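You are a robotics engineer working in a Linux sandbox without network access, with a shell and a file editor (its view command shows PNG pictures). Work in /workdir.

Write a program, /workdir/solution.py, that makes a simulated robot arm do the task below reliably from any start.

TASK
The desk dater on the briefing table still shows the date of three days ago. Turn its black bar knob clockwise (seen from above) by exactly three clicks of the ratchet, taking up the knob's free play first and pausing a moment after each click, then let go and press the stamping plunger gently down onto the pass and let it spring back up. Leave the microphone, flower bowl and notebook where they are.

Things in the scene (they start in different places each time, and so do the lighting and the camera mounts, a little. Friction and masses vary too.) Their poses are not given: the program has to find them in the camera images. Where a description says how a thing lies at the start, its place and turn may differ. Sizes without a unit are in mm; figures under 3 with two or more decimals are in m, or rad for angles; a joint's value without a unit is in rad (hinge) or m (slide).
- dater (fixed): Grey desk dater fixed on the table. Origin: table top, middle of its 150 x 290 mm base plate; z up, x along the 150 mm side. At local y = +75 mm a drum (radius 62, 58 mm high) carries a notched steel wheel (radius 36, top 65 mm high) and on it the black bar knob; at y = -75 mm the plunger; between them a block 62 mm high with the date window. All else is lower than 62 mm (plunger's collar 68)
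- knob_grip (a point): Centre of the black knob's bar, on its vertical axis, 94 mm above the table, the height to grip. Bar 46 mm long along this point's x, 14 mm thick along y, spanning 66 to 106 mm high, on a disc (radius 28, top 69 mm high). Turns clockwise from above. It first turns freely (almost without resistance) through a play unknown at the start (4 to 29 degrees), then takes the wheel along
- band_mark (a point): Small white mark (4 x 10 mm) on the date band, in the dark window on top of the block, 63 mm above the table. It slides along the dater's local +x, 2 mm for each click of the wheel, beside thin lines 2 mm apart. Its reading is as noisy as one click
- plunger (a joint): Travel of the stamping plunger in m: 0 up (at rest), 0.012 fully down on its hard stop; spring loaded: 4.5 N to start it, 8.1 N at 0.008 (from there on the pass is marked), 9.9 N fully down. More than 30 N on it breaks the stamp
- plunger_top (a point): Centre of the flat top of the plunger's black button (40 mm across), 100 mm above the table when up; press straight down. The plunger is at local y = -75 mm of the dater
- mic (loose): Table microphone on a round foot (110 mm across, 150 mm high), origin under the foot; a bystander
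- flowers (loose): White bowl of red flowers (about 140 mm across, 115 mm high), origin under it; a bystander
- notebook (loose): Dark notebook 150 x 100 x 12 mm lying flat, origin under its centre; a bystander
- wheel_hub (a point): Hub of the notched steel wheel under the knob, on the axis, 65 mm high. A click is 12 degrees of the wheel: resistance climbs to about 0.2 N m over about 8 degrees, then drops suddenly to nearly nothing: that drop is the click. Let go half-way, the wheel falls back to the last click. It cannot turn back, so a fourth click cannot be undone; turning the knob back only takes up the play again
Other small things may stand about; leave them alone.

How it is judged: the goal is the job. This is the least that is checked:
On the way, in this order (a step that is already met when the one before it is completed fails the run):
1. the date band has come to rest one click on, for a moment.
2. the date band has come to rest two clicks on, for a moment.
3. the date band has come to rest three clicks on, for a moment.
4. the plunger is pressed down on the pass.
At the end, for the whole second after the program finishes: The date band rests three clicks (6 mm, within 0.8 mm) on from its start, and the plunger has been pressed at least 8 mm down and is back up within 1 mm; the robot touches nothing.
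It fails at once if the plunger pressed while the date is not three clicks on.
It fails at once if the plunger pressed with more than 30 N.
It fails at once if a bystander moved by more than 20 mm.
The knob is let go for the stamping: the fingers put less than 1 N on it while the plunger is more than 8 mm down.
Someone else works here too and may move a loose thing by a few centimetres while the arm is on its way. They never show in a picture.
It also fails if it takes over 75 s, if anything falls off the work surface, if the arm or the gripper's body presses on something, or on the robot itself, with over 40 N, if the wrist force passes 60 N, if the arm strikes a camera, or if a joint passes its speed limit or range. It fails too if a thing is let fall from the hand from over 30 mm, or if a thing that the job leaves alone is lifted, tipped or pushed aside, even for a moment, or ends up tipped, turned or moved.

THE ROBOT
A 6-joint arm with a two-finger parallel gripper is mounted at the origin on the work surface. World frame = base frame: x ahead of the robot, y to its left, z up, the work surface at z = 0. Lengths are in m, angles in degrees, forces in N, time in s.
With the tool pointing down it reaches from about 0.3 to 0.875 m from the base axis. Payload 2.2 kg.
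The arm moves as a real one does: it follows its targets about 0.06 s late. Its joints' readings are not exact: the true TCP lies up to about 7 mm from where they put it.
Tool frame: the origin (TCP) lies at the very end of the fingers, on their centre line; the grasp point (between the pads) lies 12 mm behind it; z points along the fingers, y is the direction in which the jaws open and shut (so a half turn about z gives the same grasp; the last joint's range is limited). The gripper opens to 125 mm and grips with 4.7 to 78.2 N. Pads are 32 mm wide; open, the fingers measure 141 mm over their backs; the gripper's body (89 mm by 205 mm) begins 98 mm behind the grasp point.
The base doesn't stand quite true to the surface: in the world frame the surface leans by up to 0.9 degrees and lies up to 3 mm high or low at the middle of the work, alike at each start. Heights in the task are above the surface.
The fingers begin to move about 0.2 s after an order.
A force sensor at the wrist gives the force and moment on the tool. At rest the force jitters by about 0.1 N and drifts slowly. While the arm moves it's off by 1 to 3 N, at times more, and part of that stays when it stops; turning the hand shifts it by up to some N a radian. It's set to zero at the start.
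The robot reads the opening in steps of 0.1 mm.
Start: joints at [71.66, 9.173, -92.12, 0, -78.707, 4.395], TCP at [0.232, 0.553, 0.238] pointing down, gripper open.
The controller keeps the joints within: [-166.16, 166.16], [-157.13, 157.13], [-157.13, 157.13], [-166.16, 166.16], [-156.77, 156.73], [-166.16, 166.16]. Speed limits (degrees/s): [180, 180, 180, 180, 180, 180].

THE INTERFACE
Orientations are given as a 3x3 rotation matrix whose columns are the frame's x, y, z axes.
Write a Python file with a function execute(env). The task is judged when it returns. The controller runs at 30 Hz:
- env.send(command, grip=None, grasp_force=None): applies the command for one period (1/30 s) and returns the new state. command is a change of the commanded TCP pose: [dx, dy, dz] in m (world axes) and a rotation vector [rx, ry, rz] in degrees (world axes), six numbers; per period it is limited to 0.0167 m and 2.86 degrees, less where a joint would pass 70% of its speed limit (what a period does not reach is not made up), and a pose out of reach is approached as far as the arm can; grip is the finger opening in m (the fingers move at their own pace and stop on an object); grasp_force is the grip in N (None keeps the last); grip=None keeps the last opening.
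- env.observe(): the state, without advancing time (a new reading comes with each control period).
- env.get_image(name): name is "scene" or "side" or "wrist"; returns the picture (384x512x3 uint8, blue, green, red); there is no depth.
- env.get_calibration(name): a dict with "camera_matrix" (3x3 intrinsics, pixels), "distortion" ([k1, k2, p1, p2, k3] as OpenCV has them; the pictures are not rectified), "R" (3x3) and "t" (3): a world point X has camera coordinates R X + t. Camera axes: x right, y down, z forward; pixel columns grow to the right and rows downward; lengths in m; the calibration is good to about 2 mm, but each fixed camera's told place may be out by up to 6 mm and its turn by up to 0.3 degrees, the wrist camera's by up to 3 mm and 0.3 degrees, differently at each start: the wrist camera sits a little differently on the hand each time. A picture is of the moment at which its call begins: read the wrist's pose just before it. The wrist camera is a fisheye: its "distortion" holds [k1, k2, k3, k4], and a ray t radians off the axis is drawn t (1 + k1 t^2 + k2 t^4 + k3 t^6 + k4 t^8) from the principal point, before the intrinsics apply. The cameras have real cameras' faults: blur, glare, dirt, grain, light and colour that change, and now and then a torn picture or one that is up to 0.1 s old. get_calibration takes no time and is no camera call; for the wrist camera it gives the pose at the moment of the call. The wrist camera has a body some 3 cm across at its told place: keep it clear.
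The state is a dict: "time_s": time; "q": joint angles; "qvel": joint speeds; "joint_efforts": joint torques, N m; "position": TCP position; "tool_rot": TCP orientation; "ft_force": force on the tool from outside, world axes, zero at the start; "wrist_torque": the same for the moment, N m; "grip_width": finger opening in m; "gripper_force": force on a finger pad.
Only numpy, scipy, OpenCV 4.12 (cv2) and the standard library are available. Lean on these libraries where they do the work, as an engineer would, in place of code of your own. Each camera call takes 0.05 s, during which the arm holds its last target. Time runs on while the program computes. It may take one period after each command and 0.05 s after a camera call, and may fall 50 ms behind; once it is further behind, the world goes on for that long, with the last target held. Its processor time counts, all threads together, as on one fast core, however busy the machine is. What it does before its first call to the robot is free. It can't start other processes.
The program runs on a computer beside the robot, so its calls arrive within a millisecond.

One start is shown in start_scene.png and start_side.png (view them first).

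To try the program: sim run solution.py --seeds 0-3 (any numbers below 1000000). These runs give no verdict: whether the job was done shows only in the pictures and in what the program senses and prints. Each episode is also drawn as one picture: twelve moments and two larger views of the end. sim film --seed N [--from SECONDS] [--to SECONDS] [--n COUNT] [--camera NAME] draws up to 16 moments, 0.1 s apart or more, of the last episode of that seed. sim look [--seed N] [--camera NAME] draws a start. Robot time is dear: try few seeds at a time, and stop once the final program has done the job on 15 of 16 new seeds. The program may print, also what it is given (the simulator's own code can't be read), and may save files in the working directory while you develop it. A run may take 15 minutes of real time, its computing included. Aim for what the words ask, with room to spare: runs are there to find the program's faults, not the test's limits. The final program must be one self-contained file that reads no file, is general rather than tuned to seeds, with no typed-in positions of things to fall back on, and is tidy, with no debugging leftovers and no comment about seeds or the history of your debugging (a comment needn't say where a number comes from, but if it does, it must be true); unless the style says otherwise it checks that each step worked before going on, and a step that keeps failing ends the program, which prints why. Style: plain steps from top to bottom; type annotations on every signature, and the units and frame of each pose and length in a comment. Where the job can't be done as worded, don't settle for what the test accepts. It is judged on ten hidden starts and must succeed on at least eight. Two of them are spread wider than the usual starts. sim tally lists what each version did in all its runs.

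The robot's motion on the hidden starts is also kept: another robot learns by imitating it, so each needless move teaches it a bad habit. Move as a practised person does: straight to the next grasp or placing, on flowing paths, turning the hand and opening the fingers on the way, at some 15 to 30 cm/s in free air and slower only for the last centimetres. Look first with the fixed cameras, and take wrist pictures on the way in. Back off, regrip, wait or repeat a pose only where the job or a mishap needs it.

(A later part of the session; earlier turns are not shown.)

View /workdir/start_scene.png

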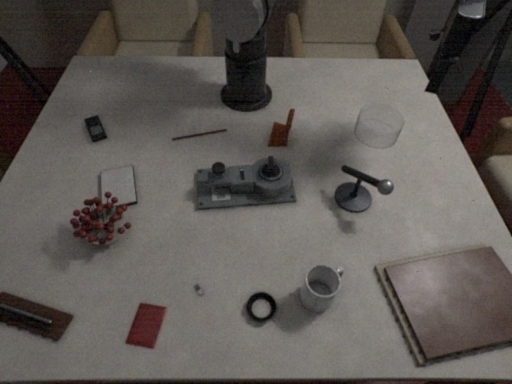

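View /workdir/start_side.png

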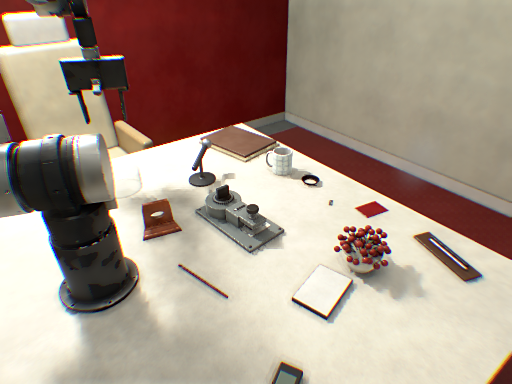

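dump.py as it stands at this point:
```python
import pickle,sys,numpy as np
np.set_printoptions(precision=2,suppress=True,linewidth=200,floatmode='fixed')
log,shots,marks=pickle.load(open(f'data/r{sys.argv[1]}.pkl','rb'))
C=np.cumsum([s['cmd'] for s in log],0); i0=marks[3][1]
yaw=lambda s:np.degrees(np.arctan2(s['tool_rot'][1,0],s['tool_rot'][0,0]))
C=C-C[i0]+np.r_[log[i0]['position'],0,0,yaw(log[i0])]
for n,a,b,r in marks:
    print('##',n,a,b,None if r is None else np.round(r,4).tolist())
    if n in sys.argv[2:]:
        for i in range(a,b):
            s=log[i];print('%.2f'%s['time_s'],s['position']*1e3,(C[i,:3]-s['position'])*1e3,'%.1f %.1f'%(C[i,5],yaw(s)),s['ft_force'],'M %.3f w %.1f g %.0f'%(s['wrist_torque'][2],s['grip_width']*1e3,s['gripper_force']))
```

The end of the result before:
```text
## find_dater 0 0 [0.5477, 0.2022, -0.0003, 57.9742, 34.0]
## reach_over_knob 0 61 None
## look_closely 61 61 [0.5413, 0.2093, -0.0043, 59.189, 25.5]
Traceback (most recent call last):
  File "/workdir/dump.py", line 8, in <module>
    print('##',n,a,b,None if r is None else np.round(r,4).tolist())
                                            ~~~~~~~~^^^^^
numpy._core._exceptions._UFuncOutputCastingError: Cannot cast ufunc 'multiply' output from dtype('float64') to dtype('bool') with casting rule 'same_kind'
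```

```bash
cd /workdir; sed -i 's/np.round(r,4)/np.round(r*1.0,4)/' dump.py; python3 dump.py 1 grip_knob let_go press_plunger release_plunger | cut -c1-130
```

```text
## find_dater 0 0 [0.5477, 0.2022, -0.0003, 57.9742, 34.0]
## reach_over_knob 0 61 None
## look_closely 61 61 [0.5413, 0.2093, -0.0043, 59.189, 25.5]
## grip_knob 61 103 1.0
2.41 [485.76 245.95 169.85] [0.00 0.00 0.00] 34.0 34.0 [-0.50 -0.34 -0.49] M 0.005 w 65.0 g 0
2.44 [485.92 246.14 170.05] [-0.28 -0.16 -0.57] 34.0 34.0 [-0.45 -0.07 -0.13] M -0.017 w 65.0 g 0
2.48 [486.21 246.37 170.31] [-0.83 -0.33 -1.65] 33.9 34.0 [-0.21 -0.24  0.30] M 0.027 w 65.0 g 0
2.51 [486.55 246.67 170.32] [-1.59 -0.52 -3.05] 33.8 34.0 [-0.35 -0.04  0.49] M 0.002 w 65.0 g 0
2.54 [486.93 247.13 170.03] [-2.60 -0.82 -4.83] 33.6 33.9 [-0.35 -0.10  0.68] M -0.001 w 65.0 g 0
2.58 [487.33 247.70 169.23] [-3.81 -1.19 -6.82] 33.3 33.7 [0.47 0.27 1.18] M -0.008 w 65.0 g 0
2.61 [487.23 248.17 167.50] [-4.66 -1.43 -8.64] 33.0 33.5 [0.39 0.14 2.33] M -0.004 w 61.9 g 0
2.64 [486.49 248.49 164.60] [-4.98 -1.48 -9.97] 32.6 33.2 [0.71 0.17 2.20] M 0.004 w 55.6 g 0
2.67 [485.20 248.67 160.56] [ -4.75  -1.40 -10.80] 32.1 32.8 [ 0.49 -0.11  2.10] M -0.002 w 47.9 g 0
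2.71 [483.60 248.76 155.62] [ -4.14  -1.25 -11.21] 31.7 32.4 [ 0.04 -0.89  1.41] M 0.006 w 41.9 g 0
2.74 [481.93 248.83 150.02] [ -3.34  -1.10 -11.28] 31.1 32.0 [-0.65 -0.40  1.86] M -0.002 w 38.9 g 0
2.77 [480.40 248.87 144.00] [ -2.49  -0.97 -11.05] 30.6 31.5 [-0.75 -0.02  1.23] M 0.003 w 37.4 g 0
2.81 [479.05 248.86 137.76] [ -1.65  -0.83 -10.63] 30.1 31.0 [-0.76 -0.21  0.81] M -0.020 w 36.7 g 0
2.84 [477.97 248.83 131.51] [ -0.95  -0.71 -10.21] 29.5 30.4 [-0.31 -0.31 -0.01] M -0.001 w 36.4 g 0
2.88 [477.24 248.83 125.41] [-0.47 -0.65 -9.94] 29.0 29.9 [-0.77  0.39 -0.26] M 0.006 w 36.2 g 0
2.91 [476.83 248.88 119.46] [-0.23 -0.65 -9.82] 28.5 29.4 [-0.69 -0.35 -0.10] M -0.005 w 36.1 g 0
2.94 [476.64 248.95 113.60] [-0.15 -0.70 -9.70] 28.0 28.9 [-0.83 -0.39  0.49] M 0.005 w 36.1 g 0
2.98 [476.54 249.00 107.78] [-0.11 -0.73 -9.33] 27.5 28.3 [-1.02 -0.00 -0.13] M -0.015 w 36.0 g 0
3.01 [476.42 248.98 102.03] [-0.02 -0.70 -8.56] 27.0 27.8 [-0.78  0.12 -0.24] M -0.003 w 36.0 g 0
3.04 [476.21 248.86  96.47] [ 0.18 -0.58 -7.38] 26.6 27.3 [-0.32 -0.53 -0.68] M -0.002 w 36.0 g 0
3.08 [475.92 248.66  91.31] [ 0.47 -0.38 -5.89] 26.3 26.9 [-0.37 -0.36 -1.18] M -0.003 w 36.0 g 0
3.11 [475.64 248.46  86.78] [ 0.75 -0.18 -4.29] 26.0 26.5 [-0.08 -0.62 -1.28] M 0.004 w 36.0 g 0
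3.14 [475.45 248.34  83.08] [ 0.94 -0.06 -2.75] 25.8 26.2 [-0.44 -0.21 -1.11] M 0.013 w 36.0 g 0
3.17 [475.41 248.33  80.31] [ 0.97 -0.05 -1.44] 25.7 26.0 [-0.32 -0.38 -1.26] M 0.013 w 36.0 g 0
3.21 [475.56 248.41  78.47] [ 0.83 -0.13 -0.46] 25.6 25.8 [ 0.01 -0.30 -1.77] M -0.009 w 36.0 g 0
3.24 [475.84 248.57  77.47] [ 0.55 -0.29  0.15] 25.6 25.7 [-0.34  0.02 -1.16] M -0.016 w 36.0 g 0
3.27 [476.20 248.80  77.16] [ 0.18 -0.52  0.36] 25.6 25.6 [-0.16 -0.09 -0.79] M 0.007 w 36.0 g 0
3.31 [476.62 249.07  77.35] [-0.23 -0.79  0.17] 25.6 25.6 [-0.33  0.12 -0.31] M 0.003 w 36.0 g 0
3.34 [476.98 249.29  77.69] [-0.60 -1.01 -0.17] 25.6 25.6 [-0.39 -0.04  0.31] M 0.011 w 36.0 g 0
3.38 [477.16 249.42  77.79] [-0.77 -1.14 -0.27] 25.6 25.6 [-0.06  0.26  0.49] M 0.004 w 36.0 g 0
3.41 [476.97 249.29  77.60] [-0.58 -1.01 -0.08] 25.6 25.5 [ 0.04 -0.03  0.13] M -0.005 w 36.0 g 0
3.44 [476.65 249.08  77.42] [-0.26 -0.80  0.10] 25.6 25.5 [-0.72 -0.45 -0.04] M 0.001 w 36.0 g 0
3.48 [476.70 249.13  77.44] [-0.32 -0.85  0.09] 25.6 25.5 [-0.41 -0.20 -0.28] M 0.000 w 36.0 g 0
3.51 [476.96 249.30  77.66] [-0.62 -1.05 -0.18] 25.6 25.5 [-0.39  0.14  0.04] M -0.010 w 32.9 g 0
3.54 [477.12 249.38  77.87] [-0.76 -1.10 -0.37] 25.6 25.5 [-0.17  0.07  0.04] M 0.005 w 26.6 g 0
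3.58 [477.11 249.23  77.92] [-0.69 -0.92 -0.37] 25.6 25.6 [-0.80  1.91 -0.46] M -0.000 w 18.9 g 4
3.61 [478.16 246.84  77.90] [-1.73  1.54 -0.31] 25.6 25.6 [ 3.99 -7.73  1.02] M 0.005 w 14.0 g 8
3.64 [478.29 246.74  78.03] [-1.44  1.15 -0.36] 25.6 25.5 [ 1.26 -4.79 -3.35] M -0.065 w 13.9 g 40
3.67 [478.18 246.84  77.91] [-1.08  0.54 -0.32] 25.6 25.7 [ 3.30 -7.09  1.49] M -0.019 w 13.9 g 40
3.71 [478.26 246.73  78.01] [-0.90  0.15 -0.31] 25.6 25.6 [ 2.30 -5.15 -3.17] M -0.014 w 13.9 g 40
3.74 [478.34 246.65  77.95] [-0.79 -0.19 -0.33] 25.6 25.6 [ 0.58 -2.80  1.02] M 0.012 w 13.9 g 40
3.77 [478.30 246.66  77.95] [-0.66 -0.46 -0.24] 25.6 25.6 [ 0.87 -2.88  0.21] M -0.014 w 13.9 g 40
## turn_one_click 103 167 None
## turn_one_click 167 206 None
## turn_one_click 206 245 None
## let_go 245 252 None
8.59 [478.47 246.94  78.00] [-0.81 -0.61 -0.48] -27.1 -27.2 [-1.93  1.86 -1.95] M -0.020 w 13.9 g 40
8.62 [478.47 246.94  78.00] [-0.82 -0.60 -0.48] -27.1 -27.2 [-1.87  1.78 -1.93] M 0.004 w 13.9 g 40
8.66 [478.47 246.94  78.00] [-0.82 -0.60 -0.48] -27.1 -27.2 [-2.05  1.91 -1.94] M -0.016 w 13.9 g 40
8.69 [478.47 246.94  78.00] [-0.83 -0.59 -0.48] -27.1 -27.2 [-2.05  1.94 -1.92] M -0.005 w 13.9 g 40
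8.72 [478.47 246.94  78.00] [-0.83 -0.58 -0.48] -27.1 -27.2 [-2.00  2.05 -1.95] M -0.013 w 13.9 g 40
8.76 [478.47 246.93  78.00] [-0.83 -0.57 -0.48] -27.1 -27.2 [-2.05  2.04 -1.87] M -0.015 w 13.9 g 40
8.79 [478.85 246.51  78.18] [-1.22 -0.14 -0.66] -27.1 -27.1 [-0.64 -0.46 -0.12] M 0.001 w 17.1 g 0
## hop_to_plunger 252 297 None
## press_plunger 297 333 0.097
10.32 [605.54 169.68 109.93] [-0.38  0.21 -1.16] -27.1 -27.2 [-0.45 -0.45 -0.06] M -0.021 w 0.4 g 0
10.36 [605.95 169.90 109.69] [-0.79 -0.01 -1.76] -27.1 -27.2 [-0.53 -0.25  0.22] M -0.015 w 0.4 g 0
10.39 [606.27 170.34 109.49] [-1.11 -0.45 -2.39] -27.1 -27.2 [-0.76  0.21  0.31] M -0.009 w 0.4 g 0
10.43 [606.55 170.71 109.15] [-1.39 -0.82 -2.89] -27.1 -27.2 [-0.71  0.40  0.58] M -0.007 w 0.4 g 0
10.46 [606.71 170.87 108.58] [-1.55 -0.98 -3.15] -27.1 -27.2 [-0.56  0.35  0.63] M -0.002 w 0.4 g 0
10.49 [606.70 170.90 107.77] [-1.53 -1.01 -3.17] -27.1 -27.2 [-0.41  0.07  0.31] M -0.006 w 0.4 g 0
10.53 [606.54 170.90 106.79] [-1.38 -1.01 -3.02] -27.1 -27.2 [-0.75 -0.09  0.27] M -0.011 w 0.4 g 0
10.56 [606.33 170.92 105.73] [-1.17 -1.03 -2.79] -27.1 -27.2 [-0.84 -0.04 -0.20] M 0.002 w 0.4 g 0
10.59 [606.15 170.92 104.67] [-0.99 -1.03 -2.57] -27.1 -27.2 [-0.58  0.23 -0.05] M -0.020 w 0.4 g 0
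10.62 [606.03 170.91 103.65] [-0.87 -1.01 -2.38] -27.1 -27.2 [-0.40  0.05 -0.25] M -0.009 w 0.4 g 0
10.66 [605.96 170.89 102.67] [-0.80 -1.00 -2.24] -27.1 -27.1 [-0.90  0.08  0.14] M 0.004 w 0.4 g 0
10.69 [605.93 170.89 101.74] [-0.77 -1.00 -2.14] -27.1 -27.1 [-0.80 -0.11  0.05] M -0.020 w 0.4 g 0
10.72 [605.91 170.90 100.83] [-0.75 -1.01 -2.06] -27.1 -27.1 [-0.84  0.10 -0.05] M -0.018 w 0.4 g 0
10.76 [605.90 170.91  99.94] [-0.74 -1.02 -2.01] -27.1 -27.1 [-0.93  0.32 -0.05] M -0.009 w 0.4 g 0
10.79 [605.89 170.91  99.07] [-0.73 -1.02 -1.97] -27.1 -27.1 [-0.81  0.40  0.19] M -0.014 w 0.4 g 0
10.82 [605.90 170.87  98.21] [-0.74 -0.98 -1.94] -27.1 -27.1 [-0.96  0.54  0.18] M -0.009 w 0.4 g 0
10.86 [605.93 170.82  97.44] [-0.76 -0.93 -2.00] -27.1 -27.1 [-1.21  0.61  2.48] M -0.003 w 0.4 g 1
10.89 [605.95 170.82  97.01] [-0.79 -0.93 -2.41] -27.1 -27.1 [-1.95  0.48  3.91] M -0.019 w 0.4 g 2
10.93 [605.96 170.82  96.54] [-0.80 -0.93 -2.77] -27.1 -27.1 [-2.25  0.20  4.59] M -0.011 w 0.4 g 2
10.96 [605.97 170.81  95.80] [-0.80 -0.92 -2.87] -27.1 -27.1 [-2.49  0.38  5.19] M -0.016 w 0.4 g 2
10.99 [605.97 170.80  94.89] [-0.80 -0.91 -2.79] -27.1 -27.1 [-2.37  0.12  5.00] M -0.019 w 0.4 g 2
11.03 [605.97 170.79  93.96] [-0.81 -0.90 -2.70] -27.1 -27.1 [-2.77  0.19  5.36] M -0.025 w 0.4 g 3
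11.06 [605.98 170.79  93.09] [-0.82 -0.90 -2.66] -27.1 -27.1 [-3.01  0.24  5.80] M -0.028 w 0.4 g 3
11.09 [605.98 170.78  92.24] [-0.82 -0.89 -2.64] -27.1 -27.1 [-2.93 -0.04  6.10] M -0.016 w 0.4 g 3
11.12 [605.99 170.77  91.43] [-0.82 -0.88 -2.66] -27.1 -27.1 [-2.75  0.26  6.18] M -0.035 w 0.4 g 3
11.16 [605.99 170.76  90.65] [-0.83 -0.87 -2.71] -27.1 -27.1 [-2.85  0.07  6.43] M -0.022 w 0.4 g 3
11.19 [606.00 170.76  89.90] [-0.83 -0.87 -2.80] -27.1 -27.1 [-3.16  0.21  7.31] M -0.025 w 0.4 g 3
11.22 [606.01 170.75  89.15] [-0.84 -0.86 -2.89] -27.1 -27.1 [-3.23  0.16  7.46] M -0.036 w 0.4 g 4
11.26 [606.01 170.74  88.40] [-0.85 -0.85 -2.97] -27.1 -27.1 [-3.23  0.23  7.89] M -0.017 w 0.4 g 4
11.29 [606.02 170.73  87.65] [-0.85 -0.84 -3.04] -27.1 -27.1 [-3.44  0.16  8.11] M -0.041 w 0.4 g 4
11.32 [606.02 170.73  86.89] [-0.86 -0.83 -2.29] -27.1 -27.1 [-3.48  0.38  8.30] M -0.038 w 0.4 g 4
11.36 [606.01 170.72  86.22] [-0.85 -0.82 -1.62] -27.1 -27.1 [-2.99  0.43  8.25] M -0.015 w 0.4 g 4
11.39 [606.01 170.71  85.86] [-0.85 -0.82 -1.26] -27.1 -27.1 [-2.80  0.37  8.00] M -0.025 w 0.4 g 4
11.43 [606.02 170.71  85.92] [-0.86 -0.82 -1.32] -27.1 -27.1 [-3.15  0.32  8.29] M -0.006 w 0.4 g 4
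11.46 [606.03 170.72  86.14] [-0.87 -0.83 -1.54] -27.1 -27.1 [-3.77  0.04  8.91] M -0.014 w 0.4 g 4
11.49 [606.03 170.72  86.21] [-0.87 -0.83 -1.61] -27.1 -27.1 [-3.91 -0.05  8.99] M -0.016 w 0.4 g 4
## release_plunger 333 364 None
11.53 [606.02 170.72  86.06] [-0.86 -0.83  0.21] -27.1 -27.1 [-3.58  0.03  8.67] M -0.024 w 0.4 g 4
11.56 [606.02 170.72  85.93] [-0.86 -0.82  2.00] -27.1 -27.1 [-3.08  0.29  8.25] M -0.035 w 0.4 g 4
11.59 [605.99 170.70  86.20] [-0.83 -0.81  3.40] -27.1 -27.1 [-2.20  0.72  7.19] M -0.017 w 0.4 g 4
11.62 [605.97 170.71  87.21] [-0.81 -0.82  4.06] -27.1 -27.1 [-1.53  0.72  6.76] M -0.011 w 0.4 g 4
11.66 [605.97 170.73  88.83] [-0.80 -0.84  4.11] -27.1 -27.1 [-1.74  0.41  6.75] M -0.009 w 0.4 g 4
11.69 [605.96 170.75  90.62] [-0.80 -0.85  3.98] -27.1 -27.1 [-1.96  0.74  6.07] M -0.020 w 0.4 g 3
11.72 [605.95 170.76  92.30] [-0.79 -0.87  3.97] -27.1 -27.1 [-1.73  0.49  5.78] M -0.015 w 0.4 g 3
11.76 [605.94 170.77  93.86] [-0.78 -0.88  4.08] -27.1 -27.1 [-1.08  0.81  4.88] M -0.001 w 0.4 g 2
11.79 [605.93 170.79  95.36] [-0.76 -0.89  4.24] -27.1 -27.1 [-0.91  1.10  4.01] M -0.015 w 0.4 g 2
11.82 [605.91 170.79  96.88] [-0.75 -0.90  3.79] -27.1 -27.1 [-0.69  1.18  3.44] M 0.004 w 0.4 g 2
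11.86 [605.87 170.73  98.35] [-0.70 -0.84  3.51] -27.1 -27.1 [-0.53  0.61  1.07] M -0.013 w 0.4 g 0
11.89 [605.42 170.49  99.39] [-0.26 -0.60  3.88] -27.1 -27.1 [-0.70  0.59  0.46] M -0.006 w 0.4 g 0
11.93 [604.83 170.18 100.25] [ 0.33 -0.29  4.70] -27.1 -27.1 [-0.54 -0.17 -0.19] M 0.000 w 0.4 g 0
11.96 [604.29 170.05 101.35] [ 0.87 -0.16  5.60] -27.1 -27.1 [-0.68 -0.05 -0.71] M -0.016 w 0.4 g 0
11.99 [604.02 170.02 102.98] [ 1.15 -0.13  6.32] -27.1 -27.1 [-0.68 -0.37 -1.00] M -0.014 w 0.4 g 0
12.03 [604.06 170.07 105.20] [ 1.11 -0.18  6.79] -27.1 -27.1 [-0.43 -0.04 -0.90] M 0.000 w 0.4 g 0
12.06 [604.31 170.11 107.96] [ 0.85 -0.22  7.04] -27.1 -27.1 [-0.61  0.29 -0.84] M -0.023 w 0.4 g 0
12.09 [604.64 170.17 111.16] [ 0.52 -0.27  7.12] -27.1 -27.1 [-0.22  0.15 -1.26] M 0.018 w 0.4 g 0
12.12 [604.96 170.29 114.72] [ 0.21 -0.40  7.06] -27.1 -27.1 [-0.29  0.22 -0.89] M 0.007 w 0.4 g 0
12.16 [605.24 170.45 118.53] [-0.08 -0.56  6.87] -27.1 -27.1 [-0.60  0.43 -0.68] M -0.009 w 0.4 g 0
12.19 [605.52 170.57 122.52] [-0.36 -0.68  6.49] -27.1 -27.1 [-1.19  0.63  0.24] M 0.008 w 0.4 g 0
12.22 [605.80 170.64 126.59] [-0.63 -0.75  5.85] -27.1 -27.1 [-0.95  0.60  0.66] M -0.002 w 0.4 g 0
12.26 [606.09 170.71 130.61] [-0.92 -0.82  4.97] -27.1 -27.1 [-0.74  0.73  0.26] M -0.026 w 0.4 g 0
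12.29 [606.38 170.82 134.40] [-1.21 -0.93  3.92] -27.1 -27.1 [-0.52  0.04  0.62] M -0.008 w 0.4 g 0
12.32 [606.63 170.94 137.83] [-1.47 -1.05  2.81] -27.1 -27.1 [-0.29 -0.09  0.38] M -0.003 w 0.4 g 0
12.36 [606.81 171.03 140.74] [-1.65 -1.13  1.74] -27.1 -27.1 [-0.57  0.20  0.65] M -0.020 w 0.4 g 0
12.39 [606.91 171.04 143.06] [-1.74 -1.14  0.78] -27.1 -27.1 [-0.38 -0.01  0.78] M 0.011 w 0.4 g 0
12.43 [606.89 171.01 144.75] [-1.73 -1.11  0.00] -27.1 -27.1 [-0.74 -0.00  1.15] M -0.015 w 0.4 g 0
12.46 [606.78 170.97 145.84] [-1.62 -1.08 -0.55] -27.1 -27.1 [-0.77  0.23  0.90] M -0.022 w 0.4 g 0
12.49 [606.59 170.93 146.40] [-1.43 -1.04 -0.86] -27.1 -27.1 [-0.85  0.26  0.85] M -0.004 w 0.4 g 0
12.53 [606.35 170.86 146.52] [-1.19 -0.97 -0.92] -27.1 -27.1 [-0.81  0.24  0.61] M -0.011 w 0.4 g 0
```

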